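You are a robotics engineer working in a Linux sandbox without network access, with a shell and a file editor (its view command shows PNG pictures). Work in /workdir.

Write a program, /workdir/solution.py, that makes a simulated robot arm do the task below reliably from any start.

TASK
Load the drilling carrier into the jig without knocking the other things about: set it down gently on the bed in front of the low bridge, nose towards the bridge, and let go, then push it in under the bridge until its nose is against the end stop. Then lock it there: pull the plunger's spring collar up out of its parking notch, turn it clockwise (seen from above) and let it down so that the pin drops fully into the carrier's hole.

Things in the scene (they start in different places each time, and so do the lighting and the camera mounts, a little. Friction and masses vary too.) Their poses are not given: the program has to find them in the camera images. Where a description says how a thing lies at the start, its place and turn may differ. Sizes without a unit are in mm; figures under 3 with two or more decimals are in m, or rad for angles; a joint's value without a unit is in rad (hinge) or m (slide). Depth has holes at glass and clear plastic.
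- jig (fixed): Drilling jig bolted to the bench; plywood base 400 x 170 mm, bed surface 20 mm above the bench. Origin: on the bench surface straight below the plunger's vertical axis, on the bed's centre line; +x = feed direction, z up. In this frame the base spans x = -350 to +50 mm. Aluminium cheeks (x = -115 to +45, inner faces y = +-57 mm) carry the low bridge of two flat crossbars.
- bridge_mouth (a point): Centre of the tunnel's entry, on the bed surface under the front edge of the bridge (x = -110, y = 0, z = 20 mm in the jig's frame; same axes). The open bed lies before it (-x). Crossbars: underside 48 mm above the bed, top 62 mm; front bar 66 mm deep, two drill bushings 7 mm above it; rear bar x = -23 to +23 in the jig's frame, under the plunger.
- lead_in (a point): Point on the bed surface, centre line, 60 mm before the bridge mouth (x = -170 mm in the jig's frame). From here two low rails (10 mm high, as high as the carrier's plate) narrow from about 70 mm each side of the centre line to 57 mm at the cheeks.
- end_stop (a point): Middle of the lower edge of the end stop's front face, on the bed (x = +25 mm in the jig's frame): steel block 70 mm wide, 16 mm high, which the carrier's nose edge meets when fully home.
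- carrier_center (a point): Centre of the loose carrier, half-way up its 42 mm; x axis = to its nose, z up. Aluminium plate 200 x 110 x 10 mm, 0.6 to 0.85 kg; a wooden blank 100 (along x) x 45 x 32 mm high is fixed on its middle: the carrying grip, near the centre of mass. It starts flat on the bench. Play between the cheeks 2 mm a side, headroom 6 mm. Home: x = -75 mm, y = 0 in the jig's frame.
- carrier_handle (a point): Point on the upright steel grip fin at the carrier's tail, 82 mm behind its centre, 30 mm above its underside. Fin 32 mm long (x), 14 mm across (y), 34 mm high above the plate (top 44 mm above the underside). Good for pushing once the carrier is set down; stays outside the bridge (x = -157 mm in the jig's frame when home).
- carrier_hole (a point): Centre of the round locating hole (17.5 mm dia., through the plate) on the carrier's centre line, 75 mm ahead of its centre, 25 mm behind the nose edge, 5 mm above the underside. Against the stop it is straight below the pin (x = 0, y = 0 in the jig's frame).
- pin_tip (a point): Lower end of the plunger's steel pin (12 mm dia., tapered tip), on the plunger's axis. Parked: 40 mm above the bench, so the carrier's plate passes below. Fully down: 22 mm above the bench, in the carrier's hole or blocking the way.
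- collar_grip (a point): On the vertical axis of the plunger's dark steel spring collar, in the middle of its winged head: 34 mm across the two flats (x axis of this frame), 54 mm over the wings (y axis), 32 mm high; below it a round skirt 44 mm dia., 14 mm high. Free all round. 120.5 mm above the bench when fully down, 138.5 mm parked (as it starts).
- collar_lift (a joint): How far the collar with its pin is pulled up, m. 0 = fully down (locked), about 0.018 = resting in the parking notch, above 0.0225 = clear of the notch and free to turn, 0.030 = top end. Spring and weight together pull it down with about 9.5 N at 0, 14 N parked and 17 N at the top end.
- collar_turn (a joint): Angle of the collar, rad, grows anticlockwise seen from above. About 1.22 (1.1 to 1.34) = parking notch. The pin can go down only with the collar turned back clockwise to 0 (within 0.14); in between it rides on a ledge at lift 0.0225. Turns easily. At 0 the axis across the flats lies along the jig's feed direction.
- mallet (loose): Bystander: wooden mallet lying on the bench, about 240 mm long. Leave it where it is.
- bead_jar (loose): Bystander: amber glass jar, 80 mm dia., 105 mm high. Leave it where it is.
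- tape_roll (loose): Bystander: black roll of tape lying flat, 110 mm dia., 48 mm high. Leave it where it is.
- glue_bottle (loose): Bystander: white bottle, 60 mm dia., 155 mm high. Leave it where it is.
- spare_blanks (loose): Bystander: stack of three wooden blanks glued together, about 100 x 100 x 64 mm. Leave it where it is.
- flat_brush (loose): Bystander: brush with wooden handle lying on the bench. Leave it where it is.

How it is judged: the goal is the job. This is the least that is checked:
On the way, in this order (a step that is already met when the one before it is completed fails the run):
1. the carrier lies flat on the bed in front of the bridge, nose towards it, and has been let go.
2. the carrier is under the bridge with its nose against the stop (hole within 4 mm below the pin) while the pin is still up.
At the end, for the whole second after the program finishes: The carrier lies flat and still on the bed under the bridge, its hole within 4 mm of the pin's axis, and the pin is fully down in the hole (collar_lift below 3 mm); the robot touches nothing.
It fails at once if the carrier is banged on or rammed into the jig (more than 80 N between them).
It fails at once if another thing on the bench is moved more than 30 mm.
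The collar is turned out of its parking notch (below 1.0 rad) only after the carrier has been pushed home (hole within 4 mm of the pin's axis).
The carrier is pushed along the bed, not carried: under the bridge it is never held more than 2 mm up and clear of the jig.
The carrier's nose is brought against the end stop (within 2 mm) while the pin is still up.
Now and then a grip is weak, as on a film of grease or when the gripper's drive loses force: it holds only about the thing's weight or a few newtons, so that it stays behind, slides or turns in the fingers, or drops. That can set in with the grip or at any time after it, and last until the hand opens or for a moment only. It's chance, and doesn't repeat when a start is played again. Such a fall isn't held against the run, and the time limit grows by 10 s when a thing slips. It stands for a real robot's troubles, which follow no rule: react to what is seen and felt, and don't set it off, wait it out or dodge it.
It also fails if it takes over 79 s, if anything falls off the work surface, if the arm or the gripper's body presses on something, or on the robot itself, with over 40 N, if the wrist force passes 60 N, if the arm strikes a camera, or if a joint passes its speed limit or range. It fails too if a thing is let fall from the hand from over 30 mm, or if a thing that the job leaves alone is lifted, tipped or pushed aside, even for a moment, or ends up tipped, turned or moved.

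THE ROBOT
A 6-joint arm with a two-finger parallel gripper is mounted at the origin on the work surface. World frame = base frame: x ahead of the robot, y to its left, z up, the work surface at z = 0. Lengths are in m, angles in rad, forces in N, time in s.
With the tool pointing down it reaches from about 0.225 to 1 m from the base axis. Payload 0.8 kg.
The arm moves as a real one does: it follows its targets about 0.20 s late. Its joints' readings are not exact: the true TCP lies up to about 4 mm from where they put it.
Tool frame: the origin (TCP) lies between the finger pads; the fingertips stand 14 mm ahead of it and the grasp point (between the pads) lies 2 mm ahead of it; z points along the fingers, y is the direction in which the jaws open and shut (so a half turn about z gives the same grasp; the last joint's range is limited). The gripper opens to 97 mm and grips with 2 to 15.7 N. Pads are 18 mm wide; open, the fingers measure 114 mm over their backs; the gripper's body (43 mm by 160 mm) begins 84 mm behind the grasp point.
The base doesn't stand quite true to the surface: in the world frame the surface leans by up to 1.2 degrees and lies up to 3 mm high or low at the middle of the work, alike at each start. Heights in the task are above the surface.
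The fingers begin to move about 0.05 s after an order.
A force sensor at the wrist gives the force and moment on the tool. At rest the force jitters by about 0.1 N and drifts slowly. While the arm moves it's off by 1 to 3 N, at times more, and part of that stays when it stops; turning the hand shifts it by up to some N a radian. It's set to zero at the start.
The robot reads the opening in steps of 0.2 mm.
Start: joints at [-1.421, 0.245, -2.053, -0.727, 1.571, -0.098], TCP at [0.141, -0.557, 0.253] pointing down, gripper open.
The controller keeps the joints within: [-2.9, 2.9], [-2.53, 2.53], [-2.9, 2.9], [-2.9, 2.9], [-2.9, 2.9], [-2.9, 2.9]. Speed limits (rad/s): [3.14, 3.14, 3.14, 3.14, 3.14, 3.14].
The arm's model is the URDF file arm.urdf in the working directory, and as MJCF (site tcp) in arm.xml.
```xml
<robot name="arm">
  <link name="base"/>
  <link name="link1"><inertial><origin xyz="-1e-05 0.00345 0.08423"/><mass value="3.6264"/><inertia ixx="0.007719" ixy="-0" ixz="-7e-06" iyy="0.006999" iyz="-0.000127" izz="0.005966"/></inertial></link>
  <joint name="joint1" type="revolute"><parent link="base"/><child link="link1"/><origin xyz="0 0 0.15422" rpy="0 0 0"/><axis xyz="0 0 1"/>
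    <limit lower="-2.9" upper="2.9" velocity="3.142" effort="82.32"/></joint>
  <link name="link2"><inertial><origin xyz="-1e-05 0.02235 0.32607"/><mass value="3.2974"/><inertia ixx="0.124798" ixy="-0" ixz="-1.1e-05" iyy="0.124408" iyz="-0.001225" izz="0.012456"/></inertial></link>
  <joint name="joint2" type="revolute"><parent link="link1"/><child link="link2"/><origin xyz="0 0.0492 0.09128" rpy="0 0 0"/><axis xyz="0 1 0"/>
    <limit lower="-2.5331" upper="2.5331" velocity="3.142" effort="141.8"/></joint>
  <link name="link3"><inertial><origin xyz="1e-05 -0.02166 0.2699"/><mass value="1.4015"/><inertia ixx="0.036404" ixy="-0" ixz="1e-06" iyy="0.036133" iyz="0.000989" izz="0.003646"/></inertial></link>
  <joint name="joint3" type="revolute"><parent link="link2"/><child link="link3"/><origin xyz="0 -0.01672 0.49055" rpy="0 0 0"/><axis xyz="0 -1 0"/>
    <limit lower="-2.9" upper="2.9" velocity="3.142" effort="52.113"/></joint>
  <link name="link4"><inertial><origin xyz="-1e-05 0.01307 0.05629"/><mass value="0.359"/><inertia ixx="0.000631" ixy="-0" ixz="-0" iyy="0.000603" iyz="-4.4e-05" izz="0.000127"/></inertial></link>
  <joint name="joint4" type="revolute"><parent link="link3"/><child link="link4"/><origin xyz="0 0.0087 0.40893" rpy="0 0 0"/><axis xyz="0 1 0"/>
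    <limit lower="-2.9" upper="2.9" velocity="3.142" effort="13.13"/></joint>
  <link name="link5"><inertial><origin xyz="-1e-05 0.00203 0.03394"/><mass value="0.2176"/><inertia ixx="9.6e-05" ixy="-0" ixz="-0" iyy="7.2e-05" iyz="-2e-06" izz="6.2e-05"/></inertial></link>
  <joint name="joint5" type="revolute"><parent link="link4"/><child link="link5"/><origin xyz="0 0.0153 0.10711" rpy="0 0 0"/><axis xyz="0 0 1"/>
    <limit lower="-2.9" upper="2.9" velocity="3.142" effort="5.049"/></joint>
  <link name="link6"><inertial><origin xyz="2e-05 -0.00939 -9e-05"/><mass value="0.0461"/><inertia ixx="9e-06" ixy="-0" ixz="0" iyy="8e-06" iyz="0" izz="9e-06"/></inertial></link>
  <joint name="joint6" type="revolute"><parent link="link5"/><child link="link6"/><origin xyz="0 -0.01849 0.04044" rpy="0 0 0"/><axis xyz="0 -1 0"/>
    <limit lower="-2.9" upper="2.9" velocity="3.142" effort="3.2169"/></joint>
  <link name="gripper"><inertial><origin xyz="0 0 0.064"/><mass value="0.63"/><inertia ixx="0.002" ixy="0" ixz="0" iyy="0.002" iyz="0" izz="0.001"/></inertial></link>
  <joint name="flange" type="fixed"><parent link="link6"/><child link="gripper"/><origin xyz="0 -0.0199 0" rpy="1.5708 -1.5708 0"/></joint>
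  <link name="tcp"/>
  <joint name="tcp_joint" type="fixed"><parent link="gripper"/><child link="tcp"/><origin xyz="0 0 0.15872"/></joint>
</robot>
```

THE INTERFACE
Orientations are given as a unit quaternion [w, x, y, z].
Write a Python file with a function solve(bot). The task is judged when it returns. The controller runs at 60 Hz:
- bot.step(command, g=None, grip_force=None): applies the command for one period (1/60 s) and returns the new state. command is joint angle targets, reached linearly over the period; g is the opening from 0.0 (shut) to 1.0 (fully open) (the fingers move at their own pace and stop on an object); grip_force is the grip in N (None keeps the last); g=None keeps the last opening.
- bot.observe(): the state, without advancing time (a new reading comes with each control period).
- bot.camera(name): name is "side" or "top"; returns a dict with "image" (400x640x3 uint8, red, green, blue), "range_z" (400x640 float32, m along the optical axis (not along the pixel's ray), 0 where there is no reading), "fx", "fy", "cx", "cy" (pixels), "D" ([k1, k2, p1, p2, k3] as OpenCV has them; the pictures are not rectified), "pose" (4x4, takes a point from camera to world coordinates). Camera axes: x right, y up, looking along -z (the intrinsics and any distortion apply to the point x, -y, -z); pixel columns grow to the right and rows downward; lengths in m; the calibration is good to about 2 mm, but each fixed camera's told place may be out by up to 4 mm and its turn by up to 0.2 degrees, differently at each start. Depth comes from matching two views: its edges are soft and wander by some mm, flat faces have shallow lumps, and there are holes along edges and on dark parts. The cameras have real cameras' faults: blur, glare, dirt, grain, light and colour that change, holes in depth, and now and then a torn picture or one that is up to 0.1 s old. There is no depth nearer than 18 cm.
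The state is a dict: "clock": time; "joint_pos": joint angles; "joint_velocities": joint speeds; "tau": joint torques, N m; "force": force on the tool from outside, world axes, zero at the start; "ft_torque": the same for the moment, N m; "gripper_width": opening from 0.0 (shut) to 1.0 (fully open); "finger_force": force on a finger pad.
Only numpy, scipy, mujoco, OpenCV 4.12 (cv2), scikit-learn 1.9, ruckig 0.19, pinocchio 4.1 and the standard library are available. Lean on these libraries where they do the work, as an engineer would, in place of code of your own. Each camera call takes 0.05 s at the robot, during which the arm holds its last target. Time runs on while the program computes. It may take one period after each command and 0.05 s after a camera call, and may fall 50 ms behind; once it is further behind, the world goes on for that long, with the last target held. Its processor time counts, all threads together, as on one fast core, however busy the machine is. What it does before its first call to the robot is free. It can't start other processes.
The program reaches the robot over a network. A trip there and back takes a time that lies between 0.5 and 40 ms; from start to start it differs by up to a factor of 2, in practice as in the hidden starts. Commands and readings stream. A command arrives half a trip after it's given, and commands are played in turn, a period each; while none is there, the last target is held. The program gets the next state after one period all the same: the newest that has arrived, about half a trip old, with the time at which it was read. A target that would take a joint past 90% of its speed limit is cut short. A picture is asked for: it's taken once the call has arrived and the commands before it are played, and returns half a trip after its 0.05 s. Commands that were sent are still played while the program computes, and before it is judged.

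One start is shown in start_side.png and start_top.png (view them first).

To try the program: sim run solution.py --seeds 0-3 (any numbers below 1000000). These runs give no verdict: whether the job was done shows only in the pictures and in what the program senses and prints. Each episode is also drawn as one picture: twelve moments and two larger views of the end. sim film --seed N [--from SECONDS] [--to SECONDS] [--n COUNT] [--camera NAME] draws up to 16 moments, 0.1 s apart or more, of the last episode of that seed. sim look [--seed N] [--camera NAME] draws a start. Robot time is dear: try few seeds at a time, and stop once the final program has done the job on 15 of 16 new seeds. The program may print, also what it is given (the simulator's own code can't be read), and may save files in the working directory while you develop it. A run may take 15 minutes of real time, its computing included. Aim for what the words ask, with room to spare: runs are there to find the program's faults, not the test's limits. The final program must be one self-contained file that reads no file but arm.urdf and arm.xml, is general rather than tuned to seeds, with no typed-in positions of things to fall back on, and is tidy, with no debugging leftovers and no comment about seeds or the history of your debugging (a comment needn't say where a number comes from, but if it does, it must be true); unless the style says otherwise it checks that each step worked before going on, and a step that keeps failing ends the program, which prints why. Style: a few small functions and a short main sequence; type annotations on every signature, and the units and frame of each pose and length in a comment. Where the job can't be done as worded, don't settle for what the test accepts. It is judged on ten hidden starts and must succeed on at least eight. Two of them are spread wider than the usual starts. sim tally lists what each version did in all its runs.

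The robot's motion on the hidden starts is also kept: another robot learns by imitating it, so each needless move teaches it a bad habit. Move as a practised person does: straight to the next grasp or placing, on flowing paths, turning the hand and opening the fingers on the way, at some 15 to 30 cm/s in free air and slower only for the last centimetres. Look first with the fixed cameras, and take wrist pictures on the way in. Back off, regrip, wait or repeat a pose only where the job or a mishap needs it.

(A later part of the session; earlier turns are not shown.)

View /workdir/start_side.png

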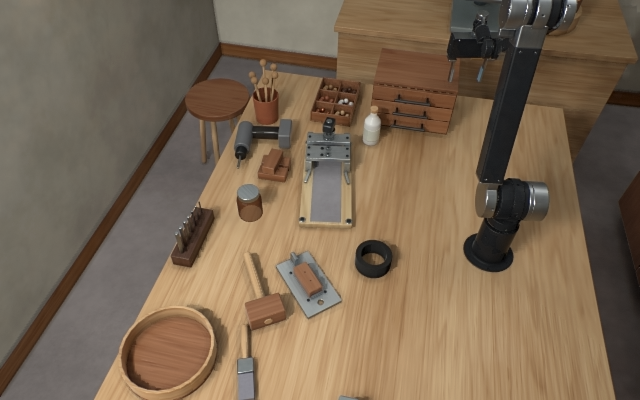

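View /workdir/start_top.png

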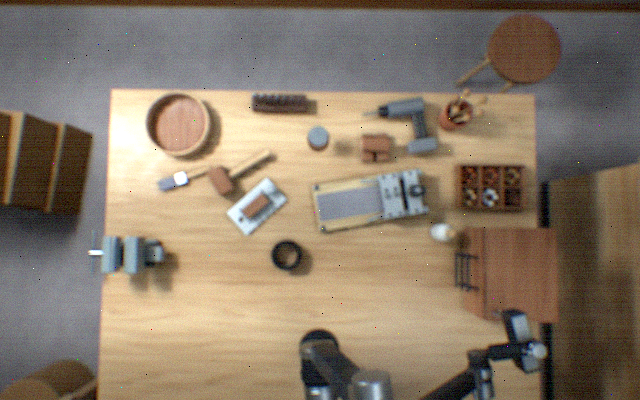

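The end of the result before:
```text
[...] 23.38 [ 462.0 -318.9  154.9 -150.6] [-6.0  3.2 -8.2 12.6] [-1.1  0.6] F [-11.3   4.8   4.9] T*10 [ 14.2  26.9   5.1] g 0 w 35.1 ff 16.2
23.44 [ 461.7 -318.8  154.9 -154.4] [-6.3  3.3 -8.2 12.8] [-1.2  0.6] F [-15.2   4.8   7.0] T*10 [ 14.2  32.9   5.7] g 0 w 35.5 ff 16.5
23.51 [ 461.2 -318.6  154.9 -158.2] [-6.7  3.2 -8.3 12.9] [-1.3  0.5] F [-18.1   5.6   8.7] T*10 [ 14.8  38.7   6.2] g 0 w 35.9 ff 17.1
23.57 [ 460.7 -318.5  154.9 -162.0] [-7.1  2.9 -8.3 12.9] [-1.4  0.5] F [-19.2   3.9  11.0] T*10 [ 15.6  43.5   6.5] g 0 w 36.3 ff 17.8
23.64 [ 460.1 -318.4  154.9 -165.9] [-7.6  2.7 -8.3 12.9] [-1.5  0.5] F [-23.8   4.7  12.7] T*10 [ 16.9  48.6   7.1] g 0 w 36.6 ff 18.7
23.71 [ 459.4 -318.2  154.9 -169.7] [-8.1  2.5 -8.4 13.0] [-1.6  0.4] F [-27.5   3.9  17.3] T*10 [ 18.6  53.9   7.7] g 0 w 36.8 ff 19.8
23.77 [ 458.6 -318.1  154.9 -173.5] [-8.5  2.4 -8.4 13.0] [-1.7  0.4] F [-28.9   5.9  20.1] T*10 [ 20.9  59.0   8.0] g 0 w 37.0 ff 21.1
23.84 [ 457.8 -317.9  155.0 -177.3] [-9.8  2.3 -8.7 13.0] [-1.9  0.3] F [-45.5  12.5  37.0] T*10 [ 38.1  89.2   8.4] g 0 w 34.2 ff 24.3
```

```bash
cd /workdir; cat > dev/jd.py <<'E'
import sys,pickle,mujoco,numpy as np
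np.set_printoptions(precision=1,suppress=True,linewidth=220,floatmode='fixed',sign=' ')
k,a,b,n=int(sys.argv[1]),float(sys.argv[2]),float(sys.argv[3]),int(sys.argv[4])
log,shots,marks=pickle.load(open(f'data/r{k}.pkl','rb'))
m=mujoco.MjModel.from_xml_path('arm.xml'); d=mujoco.MjData(m)
L=[l for l in log if a<=l[2]['clock']<=b]; F0=np.r_[L[0][2]['force'],L[0][2]['ft_torque']]
f=lambda x:' '.join(f'{v:6.1f}' for v in x)
for q,g,s in L[::n]:
    d.qpos[:]=s['joint_pos']; mujoco.mj_forward(m,d); J=np.zeros((6,6)); mujoco.mj_jac(m,d,J[:3],J[3:],d.body('gripper').xpos,m.body('gripper').id)
    ext=J.T@(np.r_[s['force'],s['ft_torque']]-F0)
    print(f"{s['clock']:.2f} dq",f((s['joint_pos']-q)*1e3),'| ext',f(ext),'| tau-g',f(s['tau']-d.qfrc_bias))
E
python dev/jd.py 0 21.05 23.9 4; python dev/jd.py 0 4.9 6.5 5;  python dev/jd.py 0 8.5 11 8
```

```bash
cd /workdir; sim film --seed 0 --from 5.2 --to 6.6 --n 8; sim tally
```

```text
21.06 dq    0.2   -1.8    1.3    2.6    0.0    0.3 | ext    0.0    0.0    0.0    0.0    0.0    0.0 | tau-g   -4.5    9.7   -3.5   -0.9   -0.3    0.2
21.12 dq    0.2   -1.3    0.9    1.4    0.0    0.2 | ext    0.2   -0.1    0.0   -0.0    0.0   -0.0 | tau-g   -4.5   10.0   -3.5   -0.8   -0.3    0.1
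21.19 dq    0.1   -1.0    0.7    0.7    0.0    0.2 | ext    0.1   -0.1    0.1   -0.0   -0.0   -0.0 | tau-g   -4.5   10.1   -3.5   -0.8   -0.3    0.1
21.26 dq   -0.5   -1.4   -2.1    1.6   -8.3   -0.1 | ext   -2.4  -11.5   -5.4    2.3   -1.7   -0.3 | tau-g   -2.1   10.8    1.1   -1.0    1.1    0.1
21.32 dq   -0.9   -0.6   -3.5    1.9   -9.1    0.4 | ext   -1.2  -10.9   -1.8    0.7   -1.0   -0.2 | tau-g   -2.7   10.9    0.5   -1.1    1.2    0.1
21.39 dq   -0.7    0.1   -2.5    2.2   -8.4    0.7 | ext   -1.0  -10.0   -1.8    0.7   -0.9   -0.2 | tau-g   -3.2   10.2    0.1   -1.1    1.1    0.2
21.46 dq   -0.5    0.6   -1.5    2.5   -8.0    0.9 | ext   -0.8   -9.7   -1.9    0.7   -0.8   -0.2 | tau-g   -3.5    9.2   -0.6   -1.3    1.2    0.1
21.52 dq   -0.3    1.1   -0.6    2.8   -7.8    1.0 | ext   -0.7   -9.5   -2.1    0.8   -0.8   -0.2 | tau-g   -3.7    8.2   -1.2   -1.4    1.1    0.0
21.59 dq   -0.1    1.5    0.3    3.1   -7.7    1.2 | ext   -0.7   -9.2   -2.3    0.9   -0.8   -0.2 | tau-g   -3.9    7.3   -2.0   -1.4    1.1    0.1
21.66 dq    0.0    2.1    1.1    3.2   -7.6    1.3 | ext   -0.7   -9.2   -2.1    0.8   -0.8   -0.2 | tau-g   -4.2    6.3   -2.1   -1.4    1.1    0.0
21.73 dq    0.2    2.5    1.5    2.4   -7.6    1.5 | ext   -0.7   -9.3   -1.4    0.6   -0.8   -0.2 | tau-g   -4.4    5.3   -2.5   -1.2    1.0   -0.0
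21.79 dq    0.3    2.9    2.0    1.9   -7.5    1.7 | ext   -0.7   -9.5   -1.1    0.5   -0.7   -0.2 | tau-g   -4.5    4.3   -2.9   -1.0    1.0   -0.0
21.86 dq    0.3    3.3    2.4    1.4   -7.1    1.8 | ext   -0.5   -9.8   -0.6    0.3   -0.6   -0.2 | tau-g   -3.7    3.4   -3.3   -0.9    0.9   -0.1
21.93 dq    0.2    4.0    2.7    0.6   -6.3    2.0 | ext   -0.2  -10.1   -0.3    0.1   -0.5   -0.2 | tau-g   -3.9    2.5   -3.6   -0.7    0.8   -0.1
21.99 dq    0.1    7.1    2.3   -3.3   -5.9    2.1 | ext   -0.2  -10.2    0.1    0.0   -0.5   -0.2 | tau-g   -4.1    1.5   -4.0   -0.6    0.8   -0.1
22.06 dq    0.0   11.6    1.5   -8.8   -5.7    2.2 | ext   -0.1   -9.4    0.3   -0.1   -0.4   -0.1 | tau-g   -4.1   -1.3   -4.3   -0.4    0.8   -0.1
22.12 dq   -0.0   15.6    0.5  -14.0   -5.1    2.3 | ext   -0.4   -5.6    0.4   -0.1   -0.4   -0.0 | tau-g   -4.0   -4.6   -4.0    0.3    0.7   -0.1
22.19 dq   -0.1   19.0   -0.9  -18.4   -4.4    2.4 | ext   -0.1   -1.9    0.2   -0.0   -0.2    0.0 | tau-g   -4.0   -8.9   -3.6    1.0    0.5   -0.1
22.26 dq   -0.2   19.8   -1.6  -17.9   -3.6    2.6 | ext   -0.5    2.0    1.1   -0.5   -0.2    0.1 | tau-g   -4.0  -14.1   -3.4    1.2    0.5   -0.2
22.32 dq   -0.5   17.2   -1.8  -12.4   -3.9    2.6 | ext   -1.5    5.7    0.6   -0.2   -0.5    0.1 | tau-g   -3.1  -16.2   -2.9    0.8    0.6   -0.2
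22.39 dq   -1.2   14.4   -2.2   -7.9   -4.1    2.7 | ext   -2.4    7.3    0.0    0.1   -0.8    0.2 | tau-g   -1.7  -17.3   -2.5    0.6    0.6   -0.2
22.46 dq   -1.6   12.6   -2.6   -5.9   -4.1    2.8 | ext   -2.4    7.1    0.4   -0.0   -0.8    0.2 | tau-g   -1.9  -17.4   -2.2    0.6    0.6   -0.2
22.52 dq   -1.7   11.4   -3.1   -4.9   -4.2    3.0 | ext   -2.5    7.0    0.7   -0.1   -0.8    0.2 | tau-g   -1.9  -17.3   -1.9    0.7    0.6   -0.2
22.59 dq   -1.8   10.6   -3.5   -4.3   -4.2    3.1 | ext   -2.7    6.8    0.9   -0.2   -0.8    0.2 | tau-g   -1.8  -17.4   -1.6    0.8    0.6   -0.2
22.66 dq   -1.8   10.2   -4.0   -4.0   -4.2    3.2 | ext   -2.7    6.8    0.9   -0.2   -0.8    0.2 | tau-g   -1.8  -17.5   -1.2    0.8    0.7   -0.3
22.73 dq   -1.8    9.9   -4.5   -4.0   -4.1    3.4 | ext   -2.6    6.5    1.2   -0.3   -0.8    0.2 | tau-g   -1.9  -17.2   -0.9    0.9    0.6   -0.3
22.79 dq   -1.8    9.6   -5.0   -4.0   -4.2    0.1 | ext   -2.6    6.6    1.2   -0.3   -0.8    0.2 | tau-g   -1.9  -16.8   -0.5    0.9    0.6   -0.3
22.86 dq   -1.8    9.3   -5.5   -4.0   -4.2  -16.2 | ext   -2.4    6.5    1.2   -0.4   -0.8    0.2 | tau-g   -1.9  -16.3   -0.2    1.0    0.6   -0.3
22.93 dq   -1.8    9.0   -6.1   -4.0   -4.1  -52.2 | ext   -2.4    6.3    1.2   -0.4   -0.8    0.2 | tau-g   -1.9  -15.8    0.3    1.0    0.6    0.1
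22.99 dq   -1.7    8.8   -6.6   -3.6   -4.1  -97.5 | ext   -2.5    6.6    0.4   -0.1   -0.8    0.2 | tau-g   -2.0  -15.2    0.7    0.9    0.6    0.1
23.06 dq   -1.7    8.6   -7.1   -2.7   -4.1 -141.2 | ext   -2.9    6.3   -0.0    0.1   -0.8    0.1 | tau-g   -2.1  -14.7    1.0    0.5    0.6    0.1
23.12 dq   -1.6    8.4   -7.6   -0.9   -4.2 -173.0 | ext   -2.4    6.6   -1.8    0.8   -0.8    0.1 | tau-g   -2.1  -14.2    1.3   -0.1    0.6    0.2
23.19 dq   -1.5    8.3   -7.9    1.2   -4.2 -194.2 | ext   -2.4    6.0   -4.6    1.8   -0.9   -0.1 | tau-g   -2.4  -13.8    1.7   -0.8    0.6    0.3
23.26 dq   -1.3    8.2   -8.0    3.7   -4.0 -208.4 | ext   -1.4    1.9   -6.3    2.6   -0.7   -0.3 | tau-g   -2.6  -13.5    1.9   -1.5    0.6    0.6
23.32 dq   -1.1    7.9   -8.4    5.0   -3.8 -216.9 | ext   -0.2    0.1   -7.3    2.9   -0.5   -0.5 | tau-g   -2.6  -10.2    3.4   -1.7    0.6    0.8
23.39 dq   -1.0    7.4   -8.9    6.1   -4.4 -221.2 | ext   -1.3   -0.9   -7.8    3.1   -1.0   -0.6 | tau-g   -2.9   -9.0    4.1   -1.9    0.6    0.8
23.46 dq   -0.8    7.2   -9.1    7.0   -6.1 -223.7 | ext   -2.7   -1.7   -8.2    3.4   -1.5   -0.6 | tau-g   -3.0   -8.1    4.7   -2.2    0.9    0.9
23.52 dq   -0.7    7.0   -9.1    8.0   -8.2 -225.2 | ext   -2.8   -1.7   -9.5    3.8   -1.8   -0.7 | tau-g   -1.9   -7.2    5.1   -2.3    1.2    1.0
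23.59 dq   -1.1    6.8   -9.2    8.8   -9.8 -226.2 | ext   -3.5   -3.6   -8.7    3.7   -2.1   -0.7 | tau-g   -1.2   -6.3    5.6   -2.5    1.4    1.0
23.66 dq   -1.4    6.5   -9.4    9.5  -11.4 -226.8 | ext   -5.5   -3.9  -10.4    4.2   -2.5   -0.8 | tau-g   -0.6   -5.2    6.1   -2.7    1.7    1.1
23.73 dq   -1.6    6.3   -9.6   10.4  -12.8 -227.3 | ext   -5.8   -5.8  -10.3    4.2   -2.7   -0.8 | tau-g   -0.0   -4.0    6.7   -2.9    1.9    1.2
23.79 dq   -1.8    6.0   -9.8   11.4  -14.0 -227.7 | ext   -5.6   -6.8  -10.7    4.5   -2.9   -0.9 | tau-g    0.4   -2.8    7.3   -3.1    2.1    1.2
23.86 dq   -2.2    4.9  -11.2   14.6  -17.8 -228.6 | ext   -7.1  -14.4  -13.6    5.7   -3.6   -1.0 | tau-g    1.8    3.8   10.4   -4.3    2.7    1.3
4.91 dq   -0.8  -72.5   -9.1   62.3   -2.7   -0.6 | ext    0.0    0.0    0.0    0.0    0.0    0.0 | tau-g    4.6   10.7    3.2   -1.0    0.3    0.2
4.99 dq   -0.5  -51.0   -9.2   41.5   -2.7   -0.5 | ext    0.0    0.1    0.1   -0.0    0.0   -0.0 | tau-g    4.7    9.5    4.0   -0.9    0.3    0.2
5.08 dq   -0.3  -30.1   -8.1   23.1   -1.7   -0.3 | ext    0.3    1.3   -1.1    0.3    0.0   -0.0 | tau-g    4.7    6.9    4.3   -1.0    0.4    0.3
5.16 dq   -0.3  -15.9   -5.4   11.8   -1.2   -0.2 | ext    0.7    1.3   -1.4    0.4    0.0   -0.0 | tau-g    4.8    6.8    3.9   -0.9    0.3    0.3
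5.24 dq   -0.2   -8.4   -3.2    5.7   -0.8   -0.1 | ext    0.2    0.1   -0.4    0.1    0.0   -0.0 | tau-g    4.7    8.3    3.7   -0.9    0.3    0.2
5.33 dq   -0.1   -4.8   -1.8    2.7   -0.6   -0.1 | ext    0.6    0.5   -0.5    0.1    0.0   -0.0 | tau-g    4.7    9.6    3.7   -0.8    0.4    0.2
5.41 dq   -0.0   -3.0   -1.0    1.2   -0.4   -0.1 | ext    0.9    0.4   -0.4    0.1    0.0   -0.0 | tau-g    4.6   10.2    3.7   -0.9    0.3    0.3
5.49 dq   -0.0   -1.9   -0.6    0.5   -0.3   -0.1 | ext    0.6    0.1   -0.3    0.0    0.0   -0.0 | tau-g    4.7   10.3    3.7   -0.9    0.3    0.2
5.58 dq   -0.0   -1.3   -0.7    0.6   -0.9   -0.2 | ext   -0.5   -0.1   -2.9    0.9   -0.5   -0.0 | tau-g    4.7   10.7    3.7   -0.9    0.3    0.2
5.66 dq    0.0   -0.9   -0.2    0.2   -0.1    0.1 | ext    0.9   -1.3   -0.7    0.3    0.0   -0.0 | tau-g    4.7   11.4    3.7   -0.9    0.3    0.2
5.74 dq    0.0   -0.3   -0.1   -0.4   -0.1    0.2 | ext    0.9   -1.3   -0.7    0.3    0.0   -0.0 | tau-g    4.7   12.0    3.7   -0.9    0.2    0.2
5.83 dq    0.0    6.1    0.0   -6.7   -0.2    0.1 | ext    0.6   -0.1   -0.6    0.2   -0.0   -0.0 | tau-g    4.6   11.6    3.7   -0.8    0.3    0.2
5.91 dq   -0.0   23.0    0.1  -23.5   -0.1    0.1 | ext    0.6    0.1   -0.5    0.2   -0.0   -0.0 | tau-g    4.7    3.3    3.7    0.1    0.3    0.2
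5.99 dq   -0.0   46.8    0.3  -45.0   -0.0    0.1 | ext    0.7    0.1    0.9   -0.3    0.1   -0.0 | tau-g    4.7  -17.0    2.5    1.4    0.4    0.2
6.08 dq    0.1   63.3   -0.8  -55.9    0.6   -0.0 | ext    1.2    0.8    0.1   -0.1    0.2    0.0 | tau-g    4.7  -20.8    3.0    0.9    0.2    0.2
6.16 dq    3.2   66.7    0.8  -58.1    0.5   -2.5 | ext    1.0    0.8   -1.0    0.2    0.1   -0.0 | tau-g    4.5  -16.7    3.3    0.7    0.1    0.2
6.24 dq   13.1   59.3   10.6  -44.0    0.9  -10.3 | ext    0.9   -0.6    0.1   -0.2    0.1   -0.0 | tau-g    1.6  -13.2    2.9    0.7    0.1    0.3
6.33 dq   30.8   45.9   29.3  -18.6    1.0  -20.8 | ext    0.9   -0.8   -0.5   -0.1    0.1   -0.0 | tau-g   -6.6   -9.1   -1.1    0.8    0.1    0.2
6.41 dq   51.3   36.1   53.5    7.1    1.3  -32.8 | ext    1.1   -0.2    0.0   -0.1    0.1   -0.0 | tau-g   -8.2   -7.5   -6.4    1.0   -0.0    0.2
6.49 dq   67.2   32.0   67.5   25.6    1.7  -42.1 | ext    1.6    0.8   -0.9    0.2    0.1   -0.0 | tau-g   -8.1   -8.6   -5.6    0.2   -0.1    0.2
8.51 dq    8.2  -13.0   -5.3    7.9    0.7   -2.8 | ext    0.0    0.0    0.0    0.0    0.0    0.0 | tau-g   -3.4    8.3    3.4   -0.8   -0.3    0.2
8.64 dq    2.7   -4.2   -2.5    2.9    0.5   -0.8 | ext   -1.0    0.1    0.2    0.0   -0.1    0.0 | tau-g   -4.1    8.9    3.6   -0.9   -0.3    0.2
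8.86 dq    0.9   -1.3   -0.7    0.9    0.2   -0.1 | ext   -0.5    0.1    0.1    0.0   -0.0   -0.0 | tau-g   -4.4   10.1    3.6   -0.8   -0.3    0.2
8.99 dq    0.6  -13.1    0.7   13.7    0.1    0.1 | ext   -0.7   -0.3    0.3   -0.1   -0.1    0.0 | tau-g   -4.5   11.6    3.5   -0.9   -0.3    0.2
9.12 dq    0.5  -27.4    2.1   27.9    0.1    0.2 | ext   -0.6   -0.4    0.5   -0.1   -0.0    0.0 | tau-g   -4.5   13.6    2.9   -0.9   -0.3    0.2
9.26 dq    0.3  -28.5    3.0   29.5    0.0    0.4 | ext   -0.6   -0.2    0.4   -0.1   -0.0    0.0 | tau-g   -4.5   11.9    1.7   -0.9   -0.3    0.2
9.39 dq    0.1  -16.0    3.2   17.7    0.0    0.4 | ext   -0.7   -0.2    0.1   -0.1   -0.0    0.0 | tau-g   -4.5    8.9    0.4   -0.9   -0.3    0.2
9.53 dq    0.0   -9.1    3.3   10.7    0.0    0.4 | ext   -0.5    0.1    0.2    0.0   -0.0   -0.0 | tau-g   -4.4    9.2   -0.9   -0.9   -0.3    0.2
9.66 dq    0.0   -7.6    3.4    8.1    0.0    0.5 | ext   -0.8   -0.2    0.5   -0.1   -0.1    0.0 | tau-g   -4.4   10.3   -2.3   -0.9   -0.3    0.1
9.79 dq    0.0   -7.3    3.5    7.4    0.0    0.5 | ext   -0.5   -0.1    0.2   -0.1   -0.0   -0.0 | tau-g   -4.5   10.5   -3.7   -0.9   -0.3    0.0
9.93 dq    0.1   -7.2    2.3    7.1    0.0    0.5 | ext   -0.5    0.0    0.2   -0.0   -0.0    0.0 | tau-g   -4.6   10.5   -3.4   -0.9   -0.3    0.1
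10.06 dq    0.0   -7.0    0.9    7.1    0.0    0.5 | ext   -0.3   -0.1    0.2   -0.0   -0.0   -0.0 | tau-g   -4.5   10.4   -3.3   -0.9   -0.3    0.0
10.19 dq    0.1   -7.0    0.5    7.0    0.0    0.6 | ext   -0.3   -0.2    0.3   -0.1   -0.0   -0.0 | tau-g   -4.5   10.5   -3.3   -0.9   -0.3   -0.0
10.32 dq    0.1   -6.9    0.3    7.0    0.0    0.6 | ext   -0.6   -0.1    0.4   -0.1   -0.0    0.0 | tau-g   -4.5   10.5   -3.4   -0.9   -0.3   -0.0
10.46 dq    0.0   -6.9    0.1    7.0    0.0    0.6 | ext   -0.5    0.0    0.3   -0.0   -0.0    0.0 | tau-g   -4.5   10.5   -3.4   -0.9   -0.3   -0.2
10.59 dq    0.0   -4.1    0.1    4.2    0.0    0.6 | ext   -0.5   -0.2    0.4   -0.1   -0.0   -0.0 | tau-g   -4.4   10.2   -3.4   -0.8   -0.3   -0.1
10.72 dq   -0.0   -1.2    0.0    1.5    0.0    0.6 | ext   -0.6   -0.2    0.4   -0.1   -0.0    0.0 | tau-g   -4.5    9.8   -3.3   -0.8   -0.3   -0.2
10.86 dq   -0.0   -0.3    0.0    0.4    0.0    0.6 | ext   -0.6   -0.2    0.3   -0.1   -0.0   -0.0 | tau-g   -4.5   10.1   -3.3   -0.8   -0.3   -0.3
10.99 dq    0.0   -0.2   -0.0    0.1    0.0    0.2 | ext   -0.5   -0.1    0.3   -0.1   -0.0    0.0 | tau-g   -4.5   10.3   -3.3   -0.8   -0.3   -0.3
```

```text
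picture: /workdir/pics/part_0_0.png
version 1, dev/grab.py: 6 runs, on seeds 0-5; peak wrist force 0 N, highest fall 0 mm, largest shift of a thing to be left alone 0 mm
version 2, dev/log.py: 1 runs, on seeds 0; peak wrist force 60 N, highest fall 0 mm, largest shift of a thing to be left alone 0 mm
The program as it stands hasn't run.
```

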